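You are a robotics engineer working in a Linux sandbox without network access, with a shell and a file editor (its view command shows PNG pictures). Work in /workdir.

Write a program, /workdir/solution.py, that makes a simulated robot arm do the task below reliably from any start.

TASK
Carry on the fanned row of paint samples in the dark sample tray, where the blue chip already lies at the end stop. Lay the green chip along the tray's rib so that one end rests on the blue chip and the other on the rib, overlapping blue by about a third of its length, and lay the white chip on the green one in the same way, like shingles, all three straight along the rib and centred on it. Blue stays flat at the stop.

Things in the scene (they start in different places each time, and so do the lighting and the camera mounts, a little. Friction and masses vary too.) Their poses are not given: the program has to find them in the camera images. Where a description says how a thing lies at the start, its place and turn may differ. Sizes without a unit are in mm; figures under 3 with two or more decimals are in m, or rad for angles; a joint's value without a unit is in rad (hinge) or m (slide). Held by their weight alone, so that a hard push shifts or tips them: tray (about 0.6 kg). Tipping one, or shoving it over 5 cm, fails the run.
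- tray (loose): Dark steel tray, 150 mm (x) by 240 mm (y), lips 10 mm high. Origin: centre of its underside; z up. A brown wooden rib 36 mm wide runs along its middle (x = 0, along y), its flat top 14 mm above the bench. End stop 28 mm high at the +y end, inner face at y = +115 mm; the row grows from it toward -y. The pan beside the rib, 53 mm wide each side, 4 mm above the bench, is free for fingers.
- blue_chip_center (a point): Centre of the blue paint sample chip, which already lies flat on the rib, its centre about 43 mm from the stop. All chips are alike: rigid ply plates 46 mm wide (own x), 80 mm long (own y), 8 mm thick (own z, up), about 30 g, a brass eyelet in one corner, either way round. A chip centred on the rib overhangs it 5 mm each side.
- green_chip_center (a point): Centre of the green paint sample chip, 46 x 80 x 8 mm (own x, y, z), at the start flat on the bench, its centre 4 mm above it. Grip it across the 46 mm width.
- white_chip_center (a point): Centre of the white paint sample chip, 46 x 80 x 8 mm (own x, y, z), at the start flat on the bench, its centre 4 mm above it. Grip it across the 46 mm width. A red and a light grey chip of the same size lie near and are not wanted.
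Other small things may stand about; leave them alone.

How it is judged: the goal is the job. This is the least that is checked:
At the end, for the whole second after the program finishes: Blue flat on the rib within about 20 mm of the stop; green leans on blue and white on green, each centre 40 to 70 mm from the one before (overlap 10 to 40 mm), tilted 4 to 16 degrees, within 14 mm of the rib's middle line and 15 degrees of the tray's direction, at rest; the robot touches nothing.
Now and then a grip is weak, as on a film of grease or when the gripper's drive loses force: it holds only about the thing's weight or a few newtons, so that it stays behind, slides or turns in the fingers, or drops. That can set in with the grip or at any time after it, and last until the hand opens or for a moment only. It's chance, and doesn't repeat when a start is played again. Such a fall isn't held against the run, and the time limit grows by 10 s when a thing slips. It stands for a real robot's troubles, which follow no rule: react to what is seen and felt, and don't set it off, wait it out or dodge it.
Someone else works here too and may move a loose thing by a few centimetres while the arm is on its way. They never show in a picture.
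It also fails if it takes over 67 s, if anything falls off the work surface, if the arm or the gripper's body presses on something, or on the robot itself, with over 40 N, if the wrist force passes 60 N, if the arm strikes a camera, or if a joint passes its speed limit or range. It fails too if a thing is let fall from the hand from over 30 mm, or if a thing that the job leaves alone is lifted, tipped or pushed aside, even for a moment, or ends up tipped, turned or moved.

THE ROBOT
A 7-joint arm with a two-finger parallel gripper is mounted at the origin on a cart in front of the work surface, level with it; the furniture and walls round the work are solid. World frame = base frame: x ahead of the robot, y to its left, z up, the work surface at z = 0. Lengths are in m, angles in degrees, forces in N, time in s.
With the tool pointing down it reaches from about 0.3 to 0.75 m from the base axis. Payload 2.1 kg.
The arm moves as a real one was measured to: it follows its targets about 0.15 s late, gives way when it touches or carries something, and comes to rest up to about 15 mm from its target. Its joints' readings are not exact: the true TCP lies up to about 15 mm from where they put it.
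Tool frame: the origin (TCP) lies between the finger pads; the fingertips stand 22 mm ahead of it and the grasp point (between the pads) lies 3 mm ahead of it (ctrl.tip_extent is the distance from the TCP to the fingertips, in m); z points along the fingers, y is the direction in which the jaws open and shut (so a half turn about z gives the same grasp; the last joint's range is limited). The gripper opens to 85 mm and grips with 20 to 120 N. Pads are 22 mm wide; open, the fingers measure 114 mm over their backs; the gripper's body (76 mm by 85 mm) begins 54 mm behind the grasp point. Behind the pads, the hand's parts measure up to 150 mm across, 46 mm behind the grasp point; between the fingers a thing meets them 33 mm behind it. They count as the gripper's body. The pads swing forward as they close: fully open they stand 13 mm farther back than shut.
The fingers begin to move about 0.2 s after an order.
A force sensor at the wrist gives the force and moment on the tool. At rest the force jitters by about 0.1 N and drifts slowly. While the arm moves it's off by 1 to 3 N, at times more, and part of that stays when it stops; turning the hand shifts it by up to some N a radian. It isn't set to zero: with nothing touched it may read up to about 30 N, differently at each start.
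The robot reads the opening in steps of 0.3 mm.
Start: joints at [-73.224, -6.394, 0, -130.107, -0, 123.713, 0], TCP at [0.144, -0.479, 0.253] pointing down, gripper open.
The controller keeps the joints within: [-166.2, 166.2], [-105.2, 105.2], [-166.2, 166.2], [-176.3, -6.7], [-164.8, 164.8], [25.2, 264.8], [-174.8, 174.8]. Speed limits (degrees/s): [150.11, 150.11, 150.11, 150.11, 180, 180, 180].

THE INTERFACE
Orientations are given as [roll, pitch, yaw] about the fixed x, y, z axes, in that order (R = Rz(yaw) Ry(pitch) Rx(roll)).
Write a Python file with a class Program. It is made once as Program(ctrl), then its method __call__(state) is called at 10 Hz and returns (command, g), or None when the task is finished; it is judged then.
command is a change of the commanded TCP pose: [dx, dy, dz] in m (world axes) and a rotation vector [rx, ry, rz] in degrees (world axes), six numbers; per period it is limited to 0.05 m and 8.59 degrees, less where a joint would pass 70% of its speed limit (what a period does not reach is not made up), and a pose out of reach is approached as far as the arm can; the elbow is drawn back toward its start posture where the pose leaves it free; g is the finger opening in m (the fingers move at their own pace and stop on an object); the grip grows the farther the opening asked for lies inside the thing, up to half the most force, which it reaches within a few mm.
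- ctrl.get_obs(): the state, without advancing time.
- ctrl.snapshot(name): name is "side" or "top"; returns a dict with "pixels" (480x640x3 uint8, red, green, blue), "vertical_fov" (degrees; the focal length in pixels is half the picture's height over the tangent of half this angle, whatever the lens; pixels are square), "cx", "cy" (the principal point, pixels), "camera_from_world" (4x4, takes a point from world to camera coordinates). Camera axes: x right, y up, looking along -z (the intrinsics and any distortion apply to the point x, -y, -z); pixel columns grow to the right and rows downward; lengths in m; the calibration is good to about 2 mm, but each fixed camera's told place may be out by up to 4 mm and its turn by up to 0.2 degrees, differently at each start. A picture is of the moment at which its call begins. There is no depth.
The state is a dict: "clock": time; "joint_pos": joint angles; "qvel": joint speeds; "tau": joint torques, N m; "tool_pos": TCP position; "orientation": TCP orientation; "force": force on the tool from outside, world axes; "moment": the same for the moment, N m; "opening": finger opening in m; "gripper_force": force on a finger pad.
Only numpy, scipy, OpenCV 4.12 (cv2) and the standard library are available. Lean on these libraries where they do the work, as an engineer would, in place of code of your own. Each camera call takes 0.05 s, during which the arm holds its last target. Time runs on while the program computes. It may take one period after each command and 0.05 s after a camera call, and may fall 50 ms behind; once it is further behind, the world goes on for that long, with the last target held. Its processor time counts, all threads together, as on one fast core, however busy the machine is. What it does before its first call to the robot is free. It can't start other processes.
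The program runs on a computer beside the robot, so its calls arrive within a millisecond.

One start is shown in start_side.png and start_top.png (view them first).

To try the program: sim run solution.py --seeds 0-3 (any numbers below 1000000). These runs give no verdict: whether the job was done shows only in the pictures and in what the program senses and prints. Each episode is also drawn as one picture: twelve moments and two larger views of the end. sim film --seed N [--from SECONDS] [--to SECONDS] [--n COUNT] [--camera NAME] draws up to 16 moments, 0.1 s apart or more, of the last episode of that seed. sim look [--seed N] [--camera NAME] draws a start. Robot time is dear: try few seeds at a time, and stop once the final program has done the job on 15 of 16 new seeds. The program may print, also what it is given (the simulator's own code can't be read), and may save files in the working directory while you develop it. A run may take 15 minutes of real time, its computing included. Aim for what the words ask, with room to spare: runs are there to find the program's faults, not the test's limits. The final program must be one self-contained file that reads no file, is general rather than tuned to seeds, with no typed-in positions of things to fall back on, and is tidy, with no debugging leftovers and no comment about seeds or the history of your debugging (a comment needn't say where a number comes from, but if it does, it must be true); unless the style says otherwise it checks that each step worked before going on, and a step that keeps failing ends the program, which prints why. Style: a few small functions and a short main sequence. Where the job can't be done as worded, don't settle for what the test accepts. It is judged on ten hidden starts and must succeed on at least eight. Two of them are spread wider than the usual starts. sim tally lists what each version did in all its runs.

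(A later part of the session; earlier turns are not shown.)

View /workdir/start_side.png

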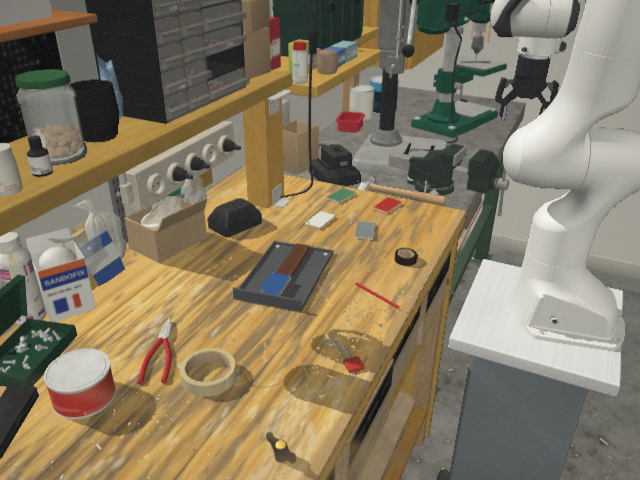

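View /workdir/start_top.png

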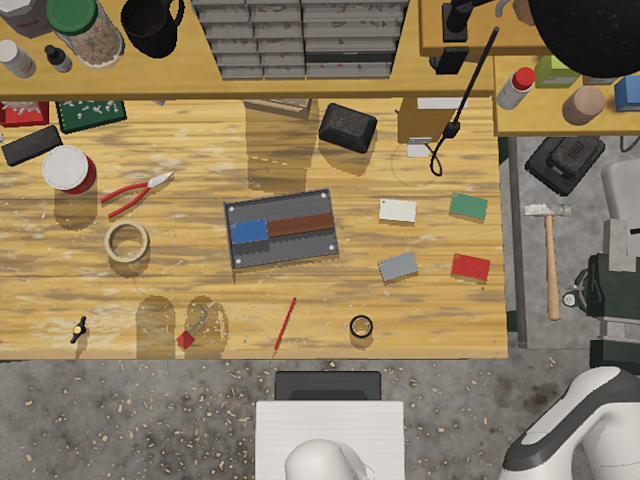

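```bash
cd /workdir; cat > dev/exp1.py <<'E'
import numpy as np, pickle, cv2, sys
from scipy.spatial.transform import Rotation as Rot
sys.path.insert(0,'/workdir/dev')
from geo import Cam
def rect(c,lo,hi,z):
    hsv=cv2.cvtColor(c.img,cv2.COLOR_RGB2HSV); m=cv2.inRange(hsv,lo,hi)
    n,l,st,ce=cv2.connectedComponentsWithStats(m)
    for i in range(1,n):
        p=c.back(ce[i],z)
        if 500<st[i,4]<900 and .25<p[0]<.7 and abs(p[1])<.37:
            pts=np.array([c.back(q[::-1],z)[:2] for q in np.argwhere(l==i)])
            v=np.linalg.eigh(np.cov(pts.T))[1][:,1]
            return p,np.degrees(np.arctan2(v[1],v[0]))
def down(yaw): return Rot.from_euler('xyz',[180,0,yaw],degrees=True)
class Program:
    def __init__(s,c):
        s.c=c; s.log=[]; s.pics=[]; s.g=.085; s.gen=s.main()
        o=c.get_obs(); s.p=o['tool_pos'].copy(); s.R=Rot.from_euler('xyz',o['orientation'],degrees=True)
    def __call__(s,st):
        s.st=st; s.log.append(dict(st,cmd=s.p.copy(),cR=s.R.as_euler('xyz',degrees=True),g=s.g))
        r=next(s.gen,None)
        if r is None: pickle.dump((s.log,s.pics),open('/workdir/dev/exp1.pkl','wb'))
        return r
    def step(s,p,R):
        d=np.r_[p-s.p,(R*s.R.inv()).as_rotvec(degrees=True)]; s.p=np.array(p); s.R=R
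        yield d,s.g
    def wait(s,n):
        for _ in range(n): yield from s.step(s.p,s.R)
    def move(s,p,R,n):
        p0,R0=s.p,s.R; rv=(R*R0.inv()).as_rotvec()
        for i in range(1,n+1):
            u=.5-.5*np.cos(np.pi*i/n); yield from s.step(p0+u*(np.array(p)-p0),Rot.from_rotvec(u*rv)*R0)
    def snap(s,t): s.pics.append((t,s.st,s.c.snapshot('top'),s.c.snapshot('side')))
    def touch(s):
        f0=s.st['force'][2]
        for _ in range(80):
            yield from s.step(s.p-[0,0,.0015],s.R)
            if s.st['force'][2]-f0>6: break
        print('touch',s.st['tool_pos'],s.p)
    def main(s):
        s.snap('start'); c=Cam(s.pics[0][2])
        g,gy=rect(c,(55,60,50),(90,255,255),.008); b,by=rect(c,(98,100,60),(120,255,255),.022)
        gy=(gy+150)%180-150; by=(by+180)%180-180
        print(g,gy,b,by)
        yield from s.move([*g[:2],.12],down(gy),20); yield from s.wait(10); s.snap('hover')
        s.g=.075
        yield from s.move([*g[:2],.055],down(gy),10); yield from s.wait(10); s.snap('low')
        yield from s.touch(); yield from s.wait(5); s.snap('touch')
        yield from s.move(s.p+[0,0,.012],s.R,4); yield from s.wait(5)
        s.g=.035; yield from s.wait(12); s.snap('grip')
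        yield from s.move([*g[:2],.07],down(gy),8); yield from s.wait(5); s.snap('lift')
        t=b+.053*np.array([np.cos(np.radians(by)),np.sin(np.radians(by)),0])
        yield from s.move([*t[:2],.07],down(by),22); yield from s.wait(10); s.snap('over')
        for d in ([.003,0,0],[.003,0,0],[-.003,0,0],[-.003,0,0],[0,.003,0],[0,.003,0],[0,-.003,0],[0,-.003,0]):
            yield from s.step(s.p+d,s.R); yield from s.wait(6)
        yield from s.move(s.p,down(by)*Rot.from_euler('y',8.5,degrees=True),6); yield from s.wait(5); s.snap('tilt')
        yield from s.touch(); yield from s.wait(3); s.snap('placed')
        s.g=.065; yield from s.wait(8)
        yield from s.move(s.p+[0,0,.07],s.R,8); yield from s.wait(3); s.snap('up')
        yield from s.move([.45,-.2,.12],down(-90),16); yield from s.wait(3); s.snap('away')
E
sim run dev/exp1.py --seeds 0-0
cd dev; cat > b.py <<'E'
from geo import *
np.set_printoptions(precision=1,suppress=True,linewidth=200)
log,pics=pickle.load(open('exp1.pkl','rb'))
for l in log: print(round(l['clock'],2),l['cmd']*1e3,(l['tool_pos']-l['cmd'])*1e3,(l['orientation']-l['cR']+180)%360-180,l['force']-log[0]['force'],round(l['opening']*1e3,1),round(l['gripper_force'],1))
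out=[]
for t,st,a,b in pics[1:]:
    r=[]
    for d in(a,b):
        c=Cam(d); u=c.proj(st['tool_pos']); im=cv2.getRectSubPix(c.img[...,::-1].copy(),(150,130),tuple(np.round(u)+.5)); im=cv2.resize(im,None,fx=3,fy=3,interpolation=cv2.INTER_CUBIC); cv2.putText(im,t,(5,20),0,.7,(0,0,255),2); cv2.circle(im,(223,193),3,(0,0,255)); r.append(im)
    out.append(np.hstack(r))
cv2.imwrite('m.png',np.vstack([np.hstack(out[i:i+2]) for i in range(0,10,2)]))
E
python3 b.py
```

View /workdir/dev/m.png

```text
seed 0: ran (30.1 s)
  peaks (forces smoothed over 0.04 s; joint_speed as a share of its limit): {'wrist_N': 9.1, 'joint_speed': 0.7}
  printed:
    [ 0.41078722 -0.28099864  0.008     ] 9.879114143507053 [0.55372034 0.26797874 0.022     ] -105.30878727269214
    touch [ 0.40585346 -0.278169    0.01647242] [ 0.41078722 -0.28099864  0.0115    ]
    touch [0.53351236 0.21495739 0.0509004 ] [0.53972723 0.21685934 0.0415    ]
seed 0 drawn, picture: /workdir/pics/film_13_0.png
1 run
0.0 [ 144.3 -478.6  250.8] [0. 0. 0.] [0. 0. 0.] [0. 0. 0.] 85.4 0.0
0.2 [ 145.9 -477.4  250. ] [-1.6 -1.2  0.8] [-0.   0.  -0.5] [-0.2 -0.  -0.1] 85.4 0.0
0.3 [ 150.8 -473.8  247.6] [-6.5 -4.8  3.2] [-0.  0. -2.] [-0.5 -0.2  0.1] 85.4 0.0
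0.4 [ 158.8 -467.8  243.7] [-12.4  -9.5   6.5] [-0.   0.1 -4.1] [-1.4 -0.5  0.9] 85.1 0.0
0.5 [ 169.7 -459.7  238.3] [-17.1 -12.8   8.8] [-0.1  0.5 -5.9] [-1.1 -0.5  0.8] 85.1 0.0
0.6 [ 183.3 -449.7  231.7] [-20.3 -14.9  10.2] [-0.1  1.  -7.5] [-1.7 -0.5  0.3] 85.1 0.0
0.7 [ 199.2 -437.9  223.9] [-22.8 -17.4  11.1] [-0.2  1.3 -8.9] [-1.8 -0.5  0.4] 85.1 0.0
0.8 [ 217.  -424.7  215.1] [-25.2 -19.8  11.8] [ -0.2   1.5 -10.1] [-1.6 -0.1 -0.6] 85.1 0.0
0.9 [ 236.4 -410.3  205.6] [-27.5 -21.5  12.5] [ -0.2   1.6 -11. ] [-1.8 -1.2 -0.1] 85.1 0.0
1.0 [ 256.7 -395.3  195.6] [-29.2 -22.1  13.7] [ -0.2   1.6 -11.8] [-1.  -0.2 -0.8] 85.1 0.0
1.1 [ 277.5 -379.8  185.4] [-30.4 -21.5  15.2] [ -0.2   1.5 -12.2] [-1.2 -0.3 -0.2] 85.1 0.0
1.2 [ 298.4 -364.3  175.2] [-31.1 -20.5  16.5] [ -0.1   1.3 -12.4] [-0.5  0.9 -0.3] 85.1 0.0
1.3 [ 318.7 -349.3  165.2] [-31.1 -19.3  16.9] [ -0.1   1.2 -12.3] [-3.1 -0.5 -0.2] 85.1 0.0
1.4 [ 338.  -334.9  155.7] [-30.1 -17.9  16.5] [ -0.    1.1 -11.9] [-1.8  1.3 -0.5] 85.1 0.0
1.5 [ 355.9 -321.7  147. ] [-28.3 -16.1  15.5] [  0.2   0.9 -11.3] [-1.2  0.5  0.1] 85.1 0.0
1.6 [ 371.8 -309.9  139.2] [-26.1 -13.2  13.6] [  0.4   0.7 -10.5] [-1.7  0.4  0.5] 85.1 0.0
1.7 [ 385.3 -299.9  132.5] [-23.9  -9.4  11.1] [ 0.6  0.4 -9.5] [-2.  -0.5 -0.3] 85.1 0.0
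1.8 [ 396.3 -291.8  127.1] [-21.   -5.6   9.1] [ 0.8  0.2 -8.3] [-2.8 -0.1 -0.6] 85.1 0.0
1.9 [ 404.3 -285.8  123.2] [-17.1  -2.7   7.6] [ 0.8  0.  -6.8] [-1.6 -1.  -0.1] 85.1 0.0
2.0 [ 409.1 -282.2  120.8] [-12.7  -0.2   5.6] [ 0.9 -0.  -5.2] [-2. -1.  0.] 85.1 0.0
2.1 [ 410.8 -281.   120. ] [-7.9  2.6  2.9] [ 0.9 -0.  -3.4] [-2.3 -0.9  0.3] 85.1 0.0
2.2 [ 410.8 -281.   120. ] [-4.3  4.6  0.7] [ 1.  -0.  -2.1] [-2.7 -1.2 -0.1] 85.1 0.0
2.3 [ 410.8 -281.   120. ] [-3.1  4.9 -0. ] [ 1.  -0.  -1.5] [-2.5 -0.8 -0. ] 85.1 0.0
2.4 [ 410.8 -281.   120. ] [-3.2  4.   0.1] [ 1.  -0.  -1.3] [-2.6 -1.2 -0.3] 85.1 0.0
2.5 [ 410.8 -281.   120. ] [-3.5  3.3  0.2] [ 0.9 -0.  -1.2] [-2.6 -1.4 -0.1] 85.1 0.0
2.6 [ 410.8 -281.   120. ] [-3.5  3.2  0.1] [ 0.9  0.  -1.1] [-2.5 -1.4 -0.1] 85.1 0.0
2.7 [ 410.8 -281.   120. ] [-3.5  3.4  0.1] [ 0.9  0.1 -1.1] [-2.4 -1.1 -0.2] 85.1 0.0
2.8 [ 410.8 -281.   120. ] [-3.4  3.4  0. ] [ 0.9  0.1 -1.1] [-2.2 -1.3 -0.2] 85.1 0.0
2.9 [ 410.8 -281.   120. ] [-3.5  3.3 -0. ] [ 0.8  0.1 -1.1] [-2.2 -1.5 -0.1] 85.1 0.0
3.0 [ 410.8 -281.   120. ] [-3.6  3.1 -0. ] [ 0.8  0.1 -1. ] [-2.4 -1.6 -0. ] 85.1 0.0
3.1 [ 410.8 -281.   120. ] [-3.6  3.  -0.1] [ 0.8  0.2 -1. ] [-2.1 -1.1 -0.1] 85.1 0.0
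3.3 [ 410.8 -281.   118.4] [-3.7  2.9  1.5] [ 0.7  0.2 -1. ] [-2.2 -1.3 -0.1] 85.1 0.0
3.4 [ 410.8 -281.   113.8] [-3.7  2.9  6. ] [ 0.7  0.2 -1. ] [-2.3 -1.4  0.3] 85.1 0.0
3.5 [ 410.8 -281.   106.6] [-3.8  2.9 11.9] [ 0.8  0.2 -1. ] [-2.3 -1.   0.3] 75.3 0.0
3.6 [ 410.8 -281.    97.5] [-3.5  2.9 16.6] [ 0.9  0.2 -1. ] [-2.8 -1.2 -0. ] 74.9 0.0
3.7 [ 410.8 -281.    87.5] [-3.1  3.1 18.7] [ 1.   0.2 -1. ] [-2.4 -1.7  0.7] 74.9 0.0
3.8 [ 410.8 -281.    77.5] [-2.9  3.2 18.3] [ 1.2  0.2 -1. ] [-2.1 -1.7  0.6] 74.9 0.0
3.9 [ 410.8 -281.    68.4] [-2.8  3.2 16. ] [ 1.3  0.2 -0.9] [-2.2 -1.7 -0.8] 74.9 0.0
4.0 [ 410.8 -281.    61.2] [-2.8  3.2 12.5] [ 1.3  0.2 -0.9] [-3.1 -0.9 -0.3] 74.9 0.0
4.1 [ 410.8 -281.    56.6] [-2.9  3.2  8.3] [ 1.4  0.1 -0.8] [-2.2 -1.7 -0.3] 74.9 0.0
4.2 [ 410.8 -281.    55. ] [-2.8  3.3  3.4] [ 1.3  0.1 -0.7] [-2.1 -1.6  0. ] 74.9 0.0
4.3 [ 410.8 -281.    55. ] [-2.7  3.3  0. ] [ 1.3  0.1 -0.7] [-2.3 -1.4 -0.3] 74.9 0.0
4.4 [ 410.8 -281.    55. ] [-2.5  3.1 -0.7] [ 1.2  0.1 -0.7] [-2.8 -1.3  0.1] 74.9 0.0
4.5 [ 410.8 -281.    55. ] [-2.3  2.9 -0.6] [ 1.2  0.  -0.7] [-2.4 -1.3 -0.1] 74.9 0.0
4.6 [ 410.8 -281.    55. ] [-2.4  2.8 -0.6] [ 1.1  0.1 -0.7] [-2.4 -1.2 -0. ] 74.9 0.0
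4.7 [ 410.8 -281.    55. ] [-2.4  2.7 -0.7] [ 1.1  0.1 -0.6] [-2.6 -1.3  0.1] 74.9 0.0
4.8 [ 410.8 -281.    55. ] [-2.5  2.6 -0.7] [ 1.1  0.1 -0.6] [-2.5 -1.3 -0.1] 74.9 0.0
4.9 [ 410.8 -281.    55. ] [-2.5  2.5 -0.7] [ 1.   0.2 -0.6] [-2.4 -1.3  0. ] 74.9 0.0
5.0 [ 410.8 -281.    55. ] [-2.6  2.4 -0.7] [ 1.   0.2 -0.6] [-2.5 -1.3 -0. ] 74.9 0.0
5.1 [ 410.8 -281.    55. ] [-2.6  2.3 -0.8] [ 1.   0.2 -0.6] [-2.6 -1.3 -0.1] 74.9 0.0
5.2 [ 410.8 -281.    55. ] [-2.7  2.3 -0.8] [ 0.9  0.2 -0.6] [-2.7 -1.4 -0.1] 74.9 0.0
5.4 [ 410.8 -281.    53.5] [-2.8  2.2  0.7] [ 0.9  0.3 -0.6] [-2.6 -1.2 -0.1] 74.9 0.0
5.5 [ 410.8 -281.    52. ] [-2.8  2.1  2.1] [ 0.9  0.3 -0.6] [-2.7 -1.4 -0.1] 74.9 0.0
5.6 [ 410.8 -281.    50.5] [-2.9  2.   3.5] [ 0.9  0.3 -0.6] [-2.6 -1.4  0.1] 74.9 0.0
5.7 [ 410.8 -281.    49. ] [-3.   2.   4.3] [ 0.8  0.3 -0.6] [-2.5 -1.4  0.2] 74.9 0.0
5.8 [ 410.8 -281.    47.5] [-3.1  2.   4.3] [ 0.8  0.4 -0.6] [-2.3 -1.3  0.1] 74.9 0.0
5.9 [ 410.8 -281.    46. ] [-3.2  2.1  4. ] [ 0.8  0.4 -0.5] [-2.4 -1.8  0.4] 74.9 0.0
6.0 [ 410.8 -281.    44.5] [-3.3  2.1  3.7] [ 0.8  0.4 -0.5] [-2.  -1.   0.3] 74.9 0.0
6.1 [ 410.8 -281.    43. ] [-3.4  2.2  3.6] [ 0.8  0.4 -0.5] [-2.3 -0.9  0.1] 74.9 0.0
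6.2 [ 410.8 -281.    41.5] [-3.5  2.2  3.7] [ 0.8  0.4 -0.5] [-2.3 -1.3  0.2] 74.9 0.0
6.3 [ 410.8 -281.    40. ] [-3.5  2.2  3.8] [ 0.8  0.4 -0.5] [-2.7 -1.5  0.1] 74.9 0.0
6.4 [ 410.8 -281.    38.5] [-3.6  2.2  3.8] [ 0.8  0.4 -0.5] [-2.4 -1.4 -0. ] 74.9 0.0
6.5 [ 410.8 -281.    37. ] [-3.7  2.2  3.9] [ 0.8  0.4 -0.5] [-2.8 -1.3  0.1] 74.9 0.0
6.6 [ 410.8 -281.    35.5] [-3.8  2.3  3.8] [ 0.8  0.4 -0.5] [-2.5 -1.5  0.1] 74.9 0.0
6.7 [ 410.8 -281.    34. ] [-3.9  2.3  3.8] [ 0.7  0.4 -0.5] [-2.  -1.2  0.3] 74.9 0.0
6.8 [ 410.8 -281.    32.5] [-4.   2.4  3.8] [ 0.7  0.4 -0.5] [-2.7 -1.3  0.1] 74.9 0.0
6.9 [ 410.8 -281.    31. ] [-4.1  2.4  3.9] [ 0.7  0.4 -0.5] [-2.7 -1.3  0.7] 74.9 0.0
7.0 [ 410.8 -281.    29.5] [-4.2  2.5  3.9] [ 0.7  0.4 -0.5] [-2.5 -1.1  0.1] 74.9 0.0
7.1 [ 410.8 -281.    28. ] [-4.3  2.5  3.9] [ 0.7  0.4 -0.5] [-2.4 -1.1  0.3] 74.9 0.0
7.2 [ 410.8 -281.    26.5] [-4.4  2.6  3.9] [ 0.7  0.4 -0.5] [-2.5 -1.1  0.1] 74.9 0.0
7.3 [ 410.8 -281.    25. ] [-4.5  2.7  4. ] [ 0.7  0.4 -0.5] [-2.3 -1.4 -0.1] 74.9 0.0
7.4 [ 410.8 -281.    23.5] [-4.6  2.7  4. ] [ 0.7  0.4 -0.5] [-2.4 -1.3  0.4] 74.9 0.0
7.5 [ 410.8 -281.    22. ] [-4.8  2.8  4. ] [ 0.7  0.4 -0.5] [-2.3 -1.3  0.3] 74.9 0.0
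7.6 [ 410.8 -281.    20.5] [-4.9  2.9  4. ] [ 0.7  0.4 -0.5] [-2.3 -1.2 -0. ] 74.9 0.0
7.7 [ 410.8 -281.    19. ] [-5.   2.9  4.1] [ 0.6  0.4 -0.5] [-2.4 -1.1 -0.1] 74.9 0.0
7.8 [ 410.8 -281.    17.5] [-5.   2.9  4.1] [ 0.6  0.4 -0.5] [-2.2 -1.   0.1] 74.9 0.0
7.9 [ 410.8 -281.    16. ] [-5.   2.9  4.2] [ 0.6  0.4 -0.5] [-2.4 -1.   0.3] 74.9 0.0
8.0 [ 410.8 -281.    14.5] [-5.   2.9  4.2] [ 0.6  0.4 -0.5] [-2.6 -1.4  0.2] 74.9 0.0
8.1 [ 410.8 -281.    13. ] [-5.   2.9  4.2] [ 0.6  0.4 -0.5] [-2.2 -1.1  0.3] 74.9 0.0
8.2 [ 410.8 -281.    11.5] [-4.9  2.8  5. ] [ 0.6  0.4 -0.5] [-6.6  1.2  8.5] 74.9 4.4
8.3 [ 410.8 -281.    11.5] [-4.9  2.8  5. ] [ 0.6  0.4 -0.5] [-6.   1.5  7.8] 74.9 3.8
8.4 [ 410.8 -281.    11.5] [-5.   2.8  5. ] [ 0.6  0.4 -0.5] [-6.1  1.5  7.9] 74.9 3.8
8.5 [ 410.8 -281.    11.5] [-5.   2.8  5. ] [ 0.6  0.4 -0.5] [-6.   1.6  7.9] 74.9 3.9
8.6 [ 410.8 -281.    11.5] [-5.   2.8  5. ] [ 0.6  0.4 -0.5] [-6.1  1.6  7.9] 74.9 3.9
8.7 [ 410.8 -281.    11.5] [-5.   2.8  4.9] [ 0.6  0.4 -0.5] [-6.   1.6  7.9] 74.9 3.8
8.9 [ 410.8 -281.    13.3] [-5.   2.8  3.2] [ 0.6  0.5 -0.4] [-6.2  1.6  7.8] 74.9 3.8
9.0 [ 410.8 -281.    17.5] [-5.   2.8 -1.1] [ 0.5  0.5 -0.4] [-6.1  1.6  7.9] 74.9 3.8
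9.1 [ 410.8 -281.    21.7] [-4.9  2.8 -5.2] [ 0.5  0.5 -0.4] [-5.7  1.3  4.4] 74.9 2.1
9.2 [ 410.8 -281.    23.5] [-3.9  2.  -6.3] [ 0.4  0.4 -0.4] [-2.5 -1.6 -0.2] 74.9 0.0
9.3 [ 410.8 -281.    23.5] [-1.6  0.2 -4.7] [ 0.2  0.2 -0.5] [-2.3 -1.6 -0.2] 74.9 0.0
9.4 [ 410.8 -281.    23.5] [-0.7 -0.5 -4. ] [ 0.1  0.1 -0.5] [-2.3 -1.4  0. ] 74.9 0.0
9.5 [ 410.8 -281.    23.5] [-0.7 -0.5 -3.9] [ 0.1  0.1 -0.5] [-2.5 -1.2 -0.3] 74.9 0.0
9.6 [ 410.8 -281.    23.5] [-0.6 -0.5 -3.9] [ 0.1  0.1 -0.5] [-2.4 -1.3 -0.2] 74.9 0.0
9.7 [ 410.8 -281.    23.5] [-0.7 -0.5 -4. ] [ 0.1  0.1 -0.4] [-2.5 -1.4 -0.1] 74.9 0.0
9.8 [ 410.8 -281.    23.5] [-0.7 -0.5 -4. ] [ 0.1  0.1 -0.4] [-2.4 -1.2 -0.2] 74.9 0.0
9.9 [ 410.8 -281.    23.5] [-0.7 -0.6 -4. ] [ 0.1  0.1 -0.4] [-2.5 -1.3 -0.2] 74.9 0.0
10.0 [ 410.8 -281.    23.5] [-0.7 -0.7 -3.9] [ 0.1  0.1 -0.5] [-5.9 -8.8 11.4] 62.0 6.9
10.1 [ 410.8 -281.    23.5] [ 0.3 -5.1 -1. ] [-0.3 -0.2 -0.6] [-2.1 -4.   2.8] 47.1 1.3
10.2 [ 410.8 -281.    23.5] [ 1.3 -5.3  0.6] [-0.5 -0.3 -0.5] [-2.5 -1.4 -0.8] 44.1 61.4
10.3 [ 410.8 -281.    23.5] [ 1.2 -2.9 -0.3] [-0.3 -0.2 -0.4] [-2.8 -2.3  2.4] 44.1 61.9
10.4 [ 410.8 -281.    23.5] [ 1.3 -2.8 -0.3] [-0.3 -0.2 -0.3] [-2.6 -1.8  2.6] 44.1 62.0
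10.5 [ 410.8 -281.    23.5] [ 1.3 -2.8 -0.3] [-0.3 -0.2 -0.3] [-2.6 -1.7  2.7] 44.1 62.0
10.6 [ 410.8 -281.    23.5] [ 1.3 -2.8 -0.3] [-0.3 -0.2 -0.3] [-2.5 -1.8  2.8] 44.1 62.0
10.7 [ 410.8 -281.    23.5] [ 1.3 -2.8 -0.3] [-0.3 -0.2 -0.3] [-2.5 -1.8  2.6] 44.1 62.0
10.8 [ 410.8 -281.    23.5] [ 1.3 -2.8 -0.3] [-0.3 -0.2 -0.4] [-2.7 -1.8  2.6] 44.1 62.0
10.9 [ 410.8 -281.    23.5] [ 1.3 -2.8 -0.3] [-0.3 -0.2 -0.4] [-2.6 -1.8  2.8] 44.1 62.0
11.1 [ 410.8 -281.    25.3] [ 1.3 -2.8 -2. ] [-0.3 -0.2 -0.4] [-2.6 -2.1  2.6] 44.1 62.0
11.2 [ 410.8 -281.    30.3] [ 1.3 -2.8 -7. ] [-0.3 -0.2 -0.4] [-2.3 -2.1  1.2] 44.1 61.8
11.3 [ 410.8 -281.    37.9] [  1.5  -2.8 -14.3] [-0.3 -0.2 -0.4] [-2.8 -1.5 -0.7] 44.1 61.4
11.4 [ 410.8 -281.    46.7] [  3.   -3.7 -20.3] [-0.6 -0.5 -0.4] [-2.5 -1.6 -1.5] 44.1 61.4
11.5 [ 410.8 -281.    55.6] [  5.   -5.1 -22.4] [-0.8 -0.7 -0.4] [-2.5 -1.5 -2.4] 44.1 61.4
11.6 [ 410.8 -281.    63.2] [  6.   -6.1 -20.1] [-1.  -0.8 -0.5] [-2.8 -1.5 -0.7] 44.1 61.4
11.7 [ 410.8 -281.    68.2] [  6.6  -6.6 -14.7] [-1.  -0.8 -0.5] [-2.6 -1.9  0. ] 44.1 61.4
11.8 [ 410.8 -281.    70. ] [ 6.6 -6.7 -8.1] [-1.  -0.7 -0.5] [-2.4 -1.4  0.2] 44.1 61.4
11.9 [ 410.8 -281.    70. ] [ 6.  -6.1 -3.6] [-1.  -0.6 -0.5] [-1.9 -1.6 -0. ] 44.1 61.4
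12.0 [ 410.8 -281.    70. ] [ 5.1 -5.4 -3. ] [-0.9 -0.6 -0.5] [-2.3 -1.6 -0.5] 44.1 61.4
12.1 [ 410.8 -281.    70. ] [ 4.1 -4.7 -3.7] [-0.8 -0.5 -0.5] [-2.5 -1.3 -0.7] 44.1 61.4
12.2 [ 410.8 -281.    70. ] [ 3.8 -4.5 -3.9] [-0.8 -0.5 -0.5] [-2.3 -1.3 -0.5] 44.1 61.4
12.3 [ 410.8 -281.    70. ] [ 3.8 -4.5 -3.9] [-0.8 -0.5 -0.5] [-2.4 -1.3 -0.6] 44.1 61.4
12.5 [ 411.4 -278.5   70. ] [ 3.2 -7.  -3.9] [-0.8 -0.5  0.1] [-2.3 -1.3 -0.5] 44.1 61.4
12.6 [ 413.4 -270.9   70. ] [  1.6 -13.7  -4. ] [-0.7 -0.5  1.8] [-2.3 -1.5 -0.2] 44.1 61.4
12.7 [ 416.6 -258.5   70. ] [ -0.2 -22.   -4.8] [-0.5 -0.5  4.6] [-2.9 -3.  -0.3] 44.1 61.4
12.8 [ 421.  -241.5   70. ] [ -1.9 -29.5  -6.1] [-0.3 -0.4  7.1] [-3.3 -2.2 -0.4] 44.1 61.5
12.9 [ 426.5 -220.2   70. ] [ -2.8 -35.1  -7.1] [-0.1 -0.2  9.3] [-2.9 -2.2 -1.2] 44.1 61.4
13.0 [ 433.  -195.1   70. ] [ -3.6 -39.2  -7.2] [ 0.1  0.  11.2] [-2.2 -3.1 -0.3] 44.1 61.4
13.1 [ 440.4 -166.7   70. ] [ -4.5 -42.4  -6.7] [ 0.2  0.3 12.9] [-1.8 -0.6 -0.9] 44.1 61.4
13.2 [ 448.5 -135.5   70. ] [ -5.7 -44.7  -5.9] [ 0.2  0.4 14.3] [-2.6 -1.4  0.3] 44.1 61.4
13.3 [ 457.1 -102.2   70. ] [ -7.  -46.3  -5.1] [ 0.2  0.6 15.4] [-0.6 -1.2 -1.3] 44.1 61.4
13.4 [466.1 -67.5  70. ] [ -8.1 -47.   -4.3] [ 0.2  0.6 16.2] [-1.  -0.8 -0.8] 44.1 61.4
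13.5 [475.3 -32.1  70. ] [ -9.7 -46.8  -3.8] [ 0.2  0.7 16.7] [-1.7  0.1 -0.7] 44.1 61.5
13.6 [484.4   3.4  70. ] [-13.3 -46.1  -3.2] [ 0.2  0.6 17. ] [-1.7  0.4 -2.5] 44.1 61.5
13.7 [493.4  38.1  70. ] [-15.7 -45.7  -0.4] [ 0.3  0.3 17. ] [-1.4 -0.4 -0.9] 44.1 61.5
13.8 [502.   71.3  70. ] [-16.  -44.5   3.2] [ 0.9 -0.1 16.7] [-2.  -2.1  1.3] 44.1 61.5
13.9 [510.1 102.5  70. ] [-15.3 -41.8   5.1] [ 1.5 -0.2 16. ] [-1.7 -1.1  0.2] 44.1 61.5
14.0 [517.5 130.9  70. ] [-15.  -37.7   4.9] [ 1.7  0.2 15. ] [-1.   1.1  1.5] 44.1 61.5
14.1 [524.  156.1  70. ] [-14.5 -32.6   4. ] [ 1.7  0.6 13.8] [-0.5  1.2  1.4] 44.1 61.5
14.2 [529.5 177.3  70. ] [-13.4 -27.2   3.2] [ 1.5  0.9 12.3] [ 0.1  0.9 -0.3] 44.1 61.5
14.3 [533.9 194.4  70. ] [-11.6 -22.1   2.5] [ 1.2  1.  10.6] [ 0.6  1.  -0.1] 44.1 61.5
14.4 [537.1 206.8  70. ] [ -9.5 -16.7   1.8] [1.  1.  8.7] [ 1.3 -0.9 -0.6] 44.1 61.5
14.5 [539.1 214.3  70. ] [ -7.2 -10.7   1.1] [0.9 0.9 6.7] [1.2 1.  0.2] 44.1 61.5
14.6 [539.7 216.9  70. ] [-4.6 -4.3  0.3] [0.8 0.8 4.6] [ 0.9  0.6 -0.3] 44.1 61.5
14.7 [539.7 216.9  70. ] [-2.4 -0.2 -0.5] [0.7 0.7 2.9] [ 1.   0.2 -0.7] 44.1 61.5
14.8 [539.7 216.9  70. ] [-1.2 -0.2 -1.1] [0.7 0.6 2.2] [ 0.9 -0.3 -0.2] 44.1 61.5
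14.9 [539.7 216.9  70. ] [-0.6 -1.8 -1.3] [0.7 0.5 1.9] [ 0.7 -0.8 -0.5] 44.1 61.5
15.0 [539.7 216.9  70. ] [-0.4 -2.5 -1.3] [0.7 0.5 1.8] [ 0.8 -0.5 -0.5] 44.1 61.5
15.1 [539.7 216.9  70. ] [-0.4 -2.4 -1.3] [0.7 0.4 1.8] [ 0.9 -0.2 -0.2] 44.1 61.5
15.2 [539.7 216.9  70. ] [-0.5 -2.1 -1.3] [0.7 0.4 1.8] [ 0.7 -0.5 -0.3] 44.1 61.5
15.3 [539.7 216.9  70. ] [-0.6 -2.1 -1.3] [0.7 0.4 1.8] [ 0.8 -0.5 -0.4] 44.1 61.5
15.4 [539.7 216.9  70. ] [-0.5 -2.2 -1.4] [0.7 0.4 1.8] [ 0.8 -0.5 -0.3] 44.1 61.5
15.5 [539.7 216.9  70. ] [-0.5 -2.4 -1.4] [0.7 0.4 1.8] [ 0.8 -0.6 -0.4] 44.1 61.5
15.6 [539.7 216.9  70. ] [-0.4 -2.4 -1.4] [0.8 0.3 1.8] [ 0.8 -0.8 -0.3] 44.1 61.5
15.8 [542.7 216.9  70. ] [-3.4 -2.5 -1.4] [0.8 0.3 1.8] [ 0.7 -0.4 -0.6] 44.1 61.5
15.9 [542.7 216.9  70. ] [-2.5 -2.6 -0.8] [0.8 0.3 1.8] [ 0.9 -0.3 -0.6] 44.1 61.5
16.0 [542.7 216.9  70. ] [-1.1 -2.9 -0.2] [0.9 0.3 1.7] [ 1.  -0.3 -0.1] 44.1 61.5
16.1 [542.7 216.9  70. ] [-0.6 -3.  -0.2] [0.9 0.3 1.7] [ 1.1 -0.3 -0.3] 44.1 61.5
16.2 [542.7 216.9  70. ] [-0.8 -2.9 -0.6] [0.8 0.3 1.7] [ 0.9 -0.5 -0.6] 44.1 61.5
16.3 [542.7 216.9  70. ] [-0.9 -2.8 -0.8] [0.8 0.2 1.7] [ 0.9 -0.5 -0.5] 44.1 61.5
16.4 [542.7 216.9  70. ] [-0.9 -2.9 -0.7] [0.8 0.2 1.7] [ 0.6 -0.5 -0.4] 44.1 61.5
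16.5 [545.7 216.9  70. ] [-3.7 -2.9 -0.7] [0.9 0.2 1.7] [ 0.7 -0.3 -0.5] 44.1 61.5
16.6 [545.7 216.9  70. ] [-2.7 -3.  -0.4] [0.9 0.2 1.7] [ 0.6 -0.5 -0.3] 44.1 61.5
16.7 [545.7 216.9  70. ] [-1.1 -3.2 -0.1] [0.9 0.2 1.6] [ 0.7 -0.2 -0.4] 44.1 61.5
16.8 [545.7 216.9  70. ] [-0.6 -3.3 -0.3] [0.9 0.2 1.6] [ 1.  -0.3 -0.4] 44.1 61.5
16.9 [545.7 216.9  70. ] [-0.6 -3.1 -0.7] [0.9 0.2 1.6] [ 1.2 -0.4 -0.4] 44.1 61.5
17.0 [545.7 216.9  70. ] [-0.7 -3.  -0.8] [0.9 0.2 1.6] [ 0.9 -0.6 -0.4] 44.1 61.5
17.1 [545.7 216.9  70. ] [-0.7 -3.  -0.8] [0.9 0.2 1.6] [ 1.  -0.4 -0.4] 44.1 61.5
17.2 [542.7 216.9  70. ] [ 2.4 -3.1 -0.8] [0.9 0.1 1.6] [ 1.  -0.7 -0.4] 44.1 61.5
17.3 [542.7 216.9  70. ] [ 2.  -2.9 -0.9] [0.9 0.1 1.7] [ 0.6 -0.6 -0.5] 44.1 61.5
17.4 [542.7 216.9  70. ] [ 1.6 -2.3 -1. ] [0.8 0.1 1.7] [ 0.7 -0.6 -0.4] 44.1 61.5
17.5 [542.7 216.9  70. ] [ 1.4 -2.1 -1. ] [0.8 0.1 1.8] [ 0.7 -0.8 -0.5] 44.1 61.5
17.6 [542.7 216.9  70. ] [ 1.5 -2.2 -1. ] [0.8 0.1 1.7] [ 0.8 -0.7 -0.8] 44.1 61.5
17.7 [542.7 216.9  70. ] [ 1.6 -2.4 -1. ] [0.8 0.1 1.7] [ 0.7 -0.6 -0.7] 44.1 61.5
17.8 [542.7 216.9  70. ] [ 1.6 -2.4 -1. ] [0.8 0.1 1.7] [ 0.7 -0.4 -0.6] 44.1 61.5
17.9 [539.7 216.9  70. ] [ 4.6 -2.4 -1. ] [0.8 0.1 1.7] [ 0.7 -0.5 -0.6] 44.1 61.5
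18.0 [539.7 216.9  70. ] [ 4.1 -2.  -1.1] [0.8 0.  1.7] [ 0.7 -0.3 -0.5] 44.1 61.5
18.1 [539.7 216.9  70. ] [ 3.7 -1.4 -1.2] [0.8 0.  1.8] [ 0.9 -0.5 -0.4] 44.1 61.5
18.2 [539.7 216.9  70. ] [ 3.5 -1.2 -1.2] [ 0.7 -0.   1.8] [ 1.  -0.4 -0.5] 44.1 61.5
18.3 [539.7 216.9  70. ] [ 3.6 -1.4 -1.2] [ 0.7 -0.   1.8] [ 1.3 -0.6 -0.4] 44.1 61.5
18.4 [539.7 216.9  70. ] [ 3.7 -1.6 -1.2] [ 0.8 -0.   1.8] [ 1.1 -0.6 -0.4] 44.1 61.5
18.5 [539.7 216.9  70. ] [ 3.7 -1.6 -1.2] [ 0.8 -0.   1.7] [ 0.9 -0.7 -0.4] 44.1 61.5
18.6 [539.7 219.9  70. ] [ 3.6 -4.5 -1.2] [ 0.8 -0.   1.7] [ 0.9 -0.6 -0.3] 44.1 61.5
18.7 [539.7 219.9  70. ] [ 3.3 -3.6 -1.2] [ 0.7 -0.   1.8] [ 1.2 -0.8 -0.5] 44.1 61.5
18.8 [539.7 219.9  70. ] [ 2.6 -1.9 -1.2] [0.7 0.  1.9] [ 0.8  0.1 -0.4] 44.1 61.5
18.9 [539.7 219.9  70. ] [ 2.3 -1.2 -1.2] [0.7 0.  2. ] [ 1.  -0.5 -0.5] 44.1 61.5
19.0 [539.7 219.9  70. ] [ 2.5 -1.6 -1.2] [0.7 0.  1.9] [ 0.9 -1.  -0.5] 44.1 61.5
19.1 [539.7 219.9  70. ] [ 2.7 -2.  -1.2] [ 0.7 -0.   1.9] [ 1.2 -0.7 -0.4] 44.1 61.5
19.2 [539.7 219.9  70. ] [ 2.7 -2.1 -1.2] [ 0.7 -0.   1.9] [ 1.1 -0.6 -0.4] 44.1 61.5
19.3 [539.7 222.9  70. ] [ 2.6 -5.  -1.2] [ 0.7 -0.   1.9] [ 0.9 -0.6 -0.4] 44.1 61.5
19.4 [539.7 222.9  70. ] [ 2.3 -4.1 -1.2] [0.7 0.  1.9] [ 0.9 -1.  -0.9] 44.1 61.5
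19.5 [539.7 222.9  70. ] [ 1.6 -2.4 -1.2] [0.7 0.  2. ] [ 0.9 -0.2 -0.4] 44.1 61.5
19.6 [539.7 222.9  70. ] [ 1.3 -1.7 -1.2] [0.7 0.  2. ] [ 1.2 -0.1 -0.3] 44.1 61.5
19.7 [539.7 222.9  70. ] [ 1.4 -2.  -1.2] [0.7 0.  1.9] [ 1.1 -0.4 -0.5] 44.1 61.5
19.8 [539.7 222.9  70. ] [ 1.6 -2.4 -1.2] [ 0.7 -0.   1.9] [ 1.  -0.2 -0.3] 44.1 61.5
19.9 [539.7 222.9  70. ] [ 1.6 -2.5 -1.2] [ 0.7 -0.   1.9] [ 0.8 -0.4 -0.4] 44.1 61.5
20.0 [539.7 219.9  70. ] [ 1.6  0.5 -1.2] [ 0.7 -0.   1.9] [ 1.  -0.2 -0.3] 44.1 61.5
20.1 [539.7 219.9  70. ] [ 2.  -0.4 -1.2] [ 0.8 -0.   1.8] [ 1.1 -0.6 -0.5] 44.1 61.5
20.2 [539.7 219.9  70. ] [ 2.6 -1.9 -1.2] [ 0.8 -0.1  1.7] [ 1.  -0.7 -0.2] 44.1 61.5
20.3 [539.7 219.9  70. ] [ 2.7 -2.2 -1.2] [ 0.8 -0.1  1.6] [ 0.9 -0.4 -0.4] 44.1 61.5
20.4 [539.7 219.9  70. ] [ 2.7 -2.2 -1.2] [ 0.8 -0.1  1.6] [ 0.8 -0.5 -0.5] 44.1 61.5
20.5 [539.7 219.9  70. ] [ 2.7 -2.2 -1.2] [ 0.8 -0.1  1.6] [ 1.  -0.4 -0.6] 44.1 61.5
20.6 [539.7 219.9  70. ] [ 2.7 -2.2 -1.2] [ 0.8 -0.1  1.6] [ 1.  -0.5 -0.5] 44.1 61.5
20.7 [539.7 216.9  70. ] [ 2.7  0.8 -1.2] [ 0.8 -0.1  1.6] [ 1.  -0.3 -0.6] 44.1 61.5
20.8 [539.7 216.9  70. ] [ 3.   0.1 -1.2] [ 0.8 -0.1  1.6] [ 0.7 -0.4 -0.4] 44.1 61.5
20.9 [539.7 216.9  70. ] [ 3.5 -1.2 -1.2] [ 0.8 -0.1  1.4] [ 0.9 -0.6 -0.8] 44.1 61.5
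21.0 [539.7 216.9  70. ] [ 3.7 -1.6 -1.2] [ 0.9 -0.2  1.4] [ 0.7 -0.4 -0.5] 44.1 61.5
21.1 [539.7 216.9  70. ] [ 3.7 -1.6 -1.2] [ 0.9 -0.2  1.4] [ 0.8 -0.1 -0.4] 44.1 61.5
21.2 [539.7 216.9  70. ] [ 3.7 -1.6 -1.2] [ 0.9 -0.2  1.4] [ 0.8 -0.1 -0.5] 44.1 61.5
21.3 [539.7 216.9  70. ] [ 3.7 -1.6 -1.2] [ 0.9 -0.2  1.4] [ 0.8 -0.  -0.5] 44.1 61.5
21.4 [539.7 216.9  70. ] [ 3.6 -1.6 -1.2] [0.8 0.4 1.4] [ 0.9 -0.1 -0.4] 44.1 61.5
21.5 [539.7 216.9  70. ] [ 2.9 -1.7 -1.5] [0.7 1.9 1.4] [ 1.1 -0.4 -0.6] 44.1 61.5
21.6 [539.7 216.9  70. ] [ 0.4 -1.2 -2.1] [0.4 3.6 1.5] [ 1.2 -0.7 -0.6] 44.1 61.5
21.7 [539.7 216.9  70. ] [-2.6 -0.2 -1.6] [0.  4.5 1.5] [ 0.5 -1.2 -0.6] 44.1 61.4
21.8 [539.7 216.9  70. ] [-4.1  1.4 -0.1] [-0.1  4.3  1.5] [ 1.  -0.2 -0.3] 44.1 61.4
21.9 [539.7 216.9  70. ] [-4.4  2.9  0.7] [-0.2  3.2  1.5] [ 0.8 -0.1 -0.1] 44.1 61.4
22.0 [539.7 216.9  70. ] [-3.9  3.3  0.1] [-0.2  2.   1.4] [ 0.7  0.3 -0.2] 44.1 61.5
22.1 [539.7 216.9  70. ] [-2.9  2.4 -1.1] [-0.2  1.5  1.4] [ 0.9 -0.5 -0.3] 44.1 61.4
22.2 [539.7 216.9  70. ] [-2.1  1.  -2. ] [-0.2  1.3  1.4] [ 1.  -0.4 -1.1] 44.1 61.4
22.3 [539.7 216.9  70. ] [-1.8  0.4 -2. ] [-0.2  1.3  1.3] [ 0.9 -0.3 -0.7] 44.1 61.4
22.4 [539.7 216.9  70. ] [-1.7  0.5 -1.9] [-0.2  1.3  1.3] [ 0.8 -0.2 -0.6] 44.1 61.4
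22.6 [539.7 216.9  68.5] [-1.8  0.6 -0.3] [-0.2  1.3  1.3] [ 0.8 -0.2 -0.6] 44.1 61.4
22.7 [539.7 216.9  67. ] [-1.9  0.6  1. ] [-0.2  1.2  1.3] [ 0.9 -0.2 -0.5] 44.1 61.4
22.8 [539.7 216.9  65.5] [-2.2  0.4  1.6] [-0.3  1.2  1.4] [ 1.  -0.1 -0.7] 44.1 61.4
22.9 [539.7 216.9  64. ] [-2.9  0.1  1.5] [-0.4  1.1  1.4] [ 0.9 -0.1 -0.4] 44.1 61.4
23.0 [539.7 216.9  62.5] [-3.6 -0.3  1.3] [-0.5  1.   1.4] [ 0.5 -0.6 -0.5] 44.1 61.4
23.1 [539.7 216.9  61. ] [-4.  -0.5  1.3] [-0.6  0.9  1.4] [ 0.7 -0.3 -0.4] 44.1 61.4
23.2 [539.7 216.9  59.5] [-4.3 -0.6  1.5] [-0.7  0.8  1.4] [ 0.4 -0.2 -0.5] 44.1 61.4
23.3 [539.7 216.9  58. ] [-4.6 -0.8  1.7] [-0.8  0.8  1.4] [ 0.9 -0.3 -0.3] 44.1 61.4
23.4 [539.7 216.9  56.5] [-4.9 -1.   1.9] [-0.9  0.7  1.4] [ 0.9 -0.4 -0.4] 44.1 61.4
23.5 [539.7 216.9  55. ] [-5.2 -1.2  2. ] [-1.   0.6  1.4] [ 0.9  0.  -0.7] 44.1 61.4
23.6 [539.7 216.9  53.5] [-5.5 -1.3  2.1] [-1.1  0.5  1.4] [ 1.3 -0.5 -0.6] 44.1 61.4
23.7 [539.7 216.9  52. ] [-5.8 -1.5  2.2] [-1.1  0.4  1.4] [ 0.4 -0.5 -0.3] 44.1 61.4
23.8 [539.7 216.9  50.5] [-6.1 -1.7  2.3] [-1.2  0.3  1.4] [ 1.2 -0.3 -0.7] 44.1 61.4
23.9 [539.7 216.9  49. ] [-6.1 -1.7  2.9] [-1.3  0.3  1.3] [ 0.2 -0.7  1.7] 44.1 61.7
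24.0 [539.7 216.9  47.5] [-6.1 -1.7  4.3] [-1.3  0.3  1.3] [-0.2 -0.9  2. ] 44.1 61.7
24.1 [539.7 216.9  46. ] [-6.1 -1.8  5.6] [-1.3  0.3  1.3] [ 0.4 -0.6  2.9] 44.1 61.8
24.2 [539.7 216.9  44.5] [-6.2 -1.8  6.8] [-1.3  0.2  1.3] [ 0.2 -0.8  4.2] 44.1 61.9
24.3 [539.7 216.9  43. ] [-6.2 -1.9  8.1] [-1.3  0.2  1.3] [ 0.1 -1.   5.3] 44.1 62.1
24.4 [539.7 216.9  41.5] [-6.2 -1.9  9.4] [-1.3  0.2  1.3] [-0.2 -1.1  6.5] 44.1 62.2
24.5 [539.7 216.9  41.5] [-6.2 -1.9  9.2] [-1.3  0.2  1.3] [-0.6 -1.3  7.6] 44.1 62.3
24.6 [539.7 216.9  41.5] [-6.2 -1.9  9.2] [-1.3  0.2  1.3] [-0.7 -1.1  7.9] 44.1 62.3
24.7 [539.7 216.9  41.5] [-6.2 -1.9  9.2] [-1.3  0.2  1.3] [-0.8 -1.1  7.7] 44.1 62.3
24.9 [539.7 216.9  41.5] [-6.2 -1.9  9.2] [-1.3  0.2  1.3] [-0.7 -1.1  7.8] 44.1 62.3
25.0 [539.7 216.9  41.5] [-6.2 -1.9  9.2] [-1.3  0.2  1.4] [-0.9 -1.1  7.8] 44.1 62.3
25.1 [539.7 216.9  41.5] [-7.3 -2.5  6.6] [-1.5  0.   1.3] [ 0.7 -0.3 -0. ] 57.3 0.0
25.2 [539.7 216.9  41.5] [-8.4 -3.   1.9] [-1.7 -0.2  1.4] [ 0.8 -0.7 -0.3] 65.1 0.0
25.3 [539.7 216.9  41.5] [-8.  -2.9 -0.5] [-1.7 -0.2  1.4] [ 0.8 -0.6 -0.5] 65.1 0.0
25.4 [539.7 216.9  41.5] [-7.1 -2.6 -0.3] [-1.7 -0.2  1.4] [ 0.8 -0.5 -0. ] 65.1 0.0
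25.5 [539.7 216.9  41.5] [-6.3 -2.2  0.3] [-1.6 -0.1  1.3] [ 0.9 -0.4 -0.1] 65.1 0.0
25.6 [539.7 216.9  41.5] [-6.2 -2.2  0.4] [-1.6 -0.1  1.3] [ 0.7 -0.6 -0.2] 65.1 0.0
25.7 [539.7 216.9  44.2] [-6.2 -2.2 -2.3] [-1.6 -0.1  1.3] [ 0.7 -0.6  0. ] 65.1 0.0
25.8 [539.7 216.9  51.8] [-5.7 -2.  -9.5] [-1.5 -0.1  1.3] [ 0.2 -0.7 -0.6] 65.1 0.0
25.9 [539.7 216.9  63.1] [ -3.4  -0.9 -19. ] [-1.3  0.1  1.3] [ 0.7 -0.5 -1.3] 65.1 0.0
26.0 [539.7 216.9  76.5] [  0.8   1.  -26.6] [-0.8  0.5  1.2] [ 0.3 -0.6 -1.1] 65.1 0.0
26.1 [539.7 216.9  89.9] [  4.2   2.6 -29. ] [-0.2  0.9  1.1] [ 1.2 -0.8  0. ] 65.1 0.0
26.2 [539.7 216.9 101.2] [  5.2   3.  -25.5] [-0.  1.  1.] [ 0.5 -1.  -1.6] 65.1 0.0
26.3 [539.7 216.9 108.8] [  5.1   2.9 -17.7] [0.1 1.  0.9] [ 1.2 -0.2 -0.3] 65.1 0.0
26.4 [539.7 216.9 111.5] [ 4.5  2.5 -8.3] [0.1 1.  0.8] [ 1.5 -1.3  0.6] 65.1 0.0
26.5 [539.7 216.9 111.5] [ 3.9  2.1 -2.2] [0.1 0.9 0.7] [ 0.7 -0.3  0.8] 65.1 0.0
26.6 [539.7 216.9 111.5] [ 3.4  1.8 -1.5] [0.  0.8 0.7] [ 0.6 -0.4 -0.4] 65.1 0.0
26.7 [539.7 216.9 111.5] [ 3.   1.6 -1.7] [-0.   0.8  0.7] [ 0.8 -0.4 -0.5] 65.1 0.0
26.9 [538.9 212.9 111.6] [ 3.8  5.6 -1.7] [-0.   0.7  0.6] [ 0.8 -0.6 -0.4] 65.1 0.0
27.0 [536.3 201.  111.8] [ 6.2 16.4 -2.5] [-0.   0.4  0.1] [0.4 0.3 0.3] 65.1 0.0
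27.1 [532.2 181.7 112.2] [ 9.5 29.  -4.9] [-0.1 -0.4 -1. ] [ 2.1  1.2 -0.3] 65.1 0.0
27.2 [526.6 155.8 112.7] [12.5 38.9 -7.6] [-0.6 -1.6 -1.9] [ 0.   1.  -0.2] 65.1 0.0
27.3 [519.8 124.2 113.4] [15.5 44.9 -8.6] [-1.2 -2.5 -2.6] [ 1.9  0.8 -2.1] 65.1 0.0
27.4 [512.   88.2 114.1] [19.1 48.2 -8.2] [-1.6 -3.  -3.1] [1.1 0.6 0.2] 65.1 0.0
27.5 [503.6  49.1 114.9] [20.9 49.5 -7.6] [-1.7 -3.3 -3.5] [1.6 1.6 1.6] 65.1 0.0
27.6 [494.9   8.4 115.7] [20.7 49.3 -7.1] [-1.9 -3.4 -3.7] [0.8 0.8 0.6] 65.1 0.0
27.7 [486.1 -32.2 116.6] [19.1 47.4 -6.5] [-1.9 -3.5 -3.7] [ 0.6  0.2 -0.8] 65.1 0.0
27.8 [477.7 -71.3 117.4] [16.5 44.1 -5.7] [-1.9 -3.5 -3.6] [ 1.8  1.2 -0.3] 65.1 0.0
27.9 [ 469.9 -107.4  118.1] [13.3 39.8 -4.7] [-2.  -3.2 -3.4] [ 2.1 -2.1 -0.7] 65.1 0.0
28.0 [ 463.1 -139.   118.8] [10.  34.2 -3.6] [-1.9 -2.8 -3.2] [ 1.2 -0.6  0.2] 65.1 0.0
28.1 [ 457.6 -164.9  119.3] [ 6.7 27.4 -2.6] [-1.8 -2.3 -2.8] [ 1.1 -1.2  0.2] 65.1 0.0
28.2 [ 453.4 -184.1  119.7] [ 3.1 19.7 -2.3] [-1.7 -1.9 -2.3] [-0.4 -1.  -0.5] 65.1 0.0
28.3 [ 450.9 -196.   119.9] [-1.3 11.6 -2.3] [-1.5 -1.5 -1.8] [-0.3 -0.6  0.1] 65.1 0.0
28.4 [ 450. -200.  120.] [-4.8  2.5 -1.5] [-1.3 -1.2 -1.1] [-0.3 -1.3  0.6] 65.1 0.0
28.5 [ 450. -200.  120.] [-6.2 -4.2 -0.5] [-1.1 -1.  -0.6] [-0.3 -1.3  0.1] 65.1 0.0
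28.6 [ 450. -200.  120.] [-5.9 -4.8 -0.1] [-1.  -0.9 -0.3] [ 0.6 -0.6 -0.4] 65.1 0.0
28.7 [ 450. -200.  120.] [-4.8 -2.5 -0.2] [-1.  -0.9 -0.1] [0.7 0.1 0.3] 65.1 0.0
```

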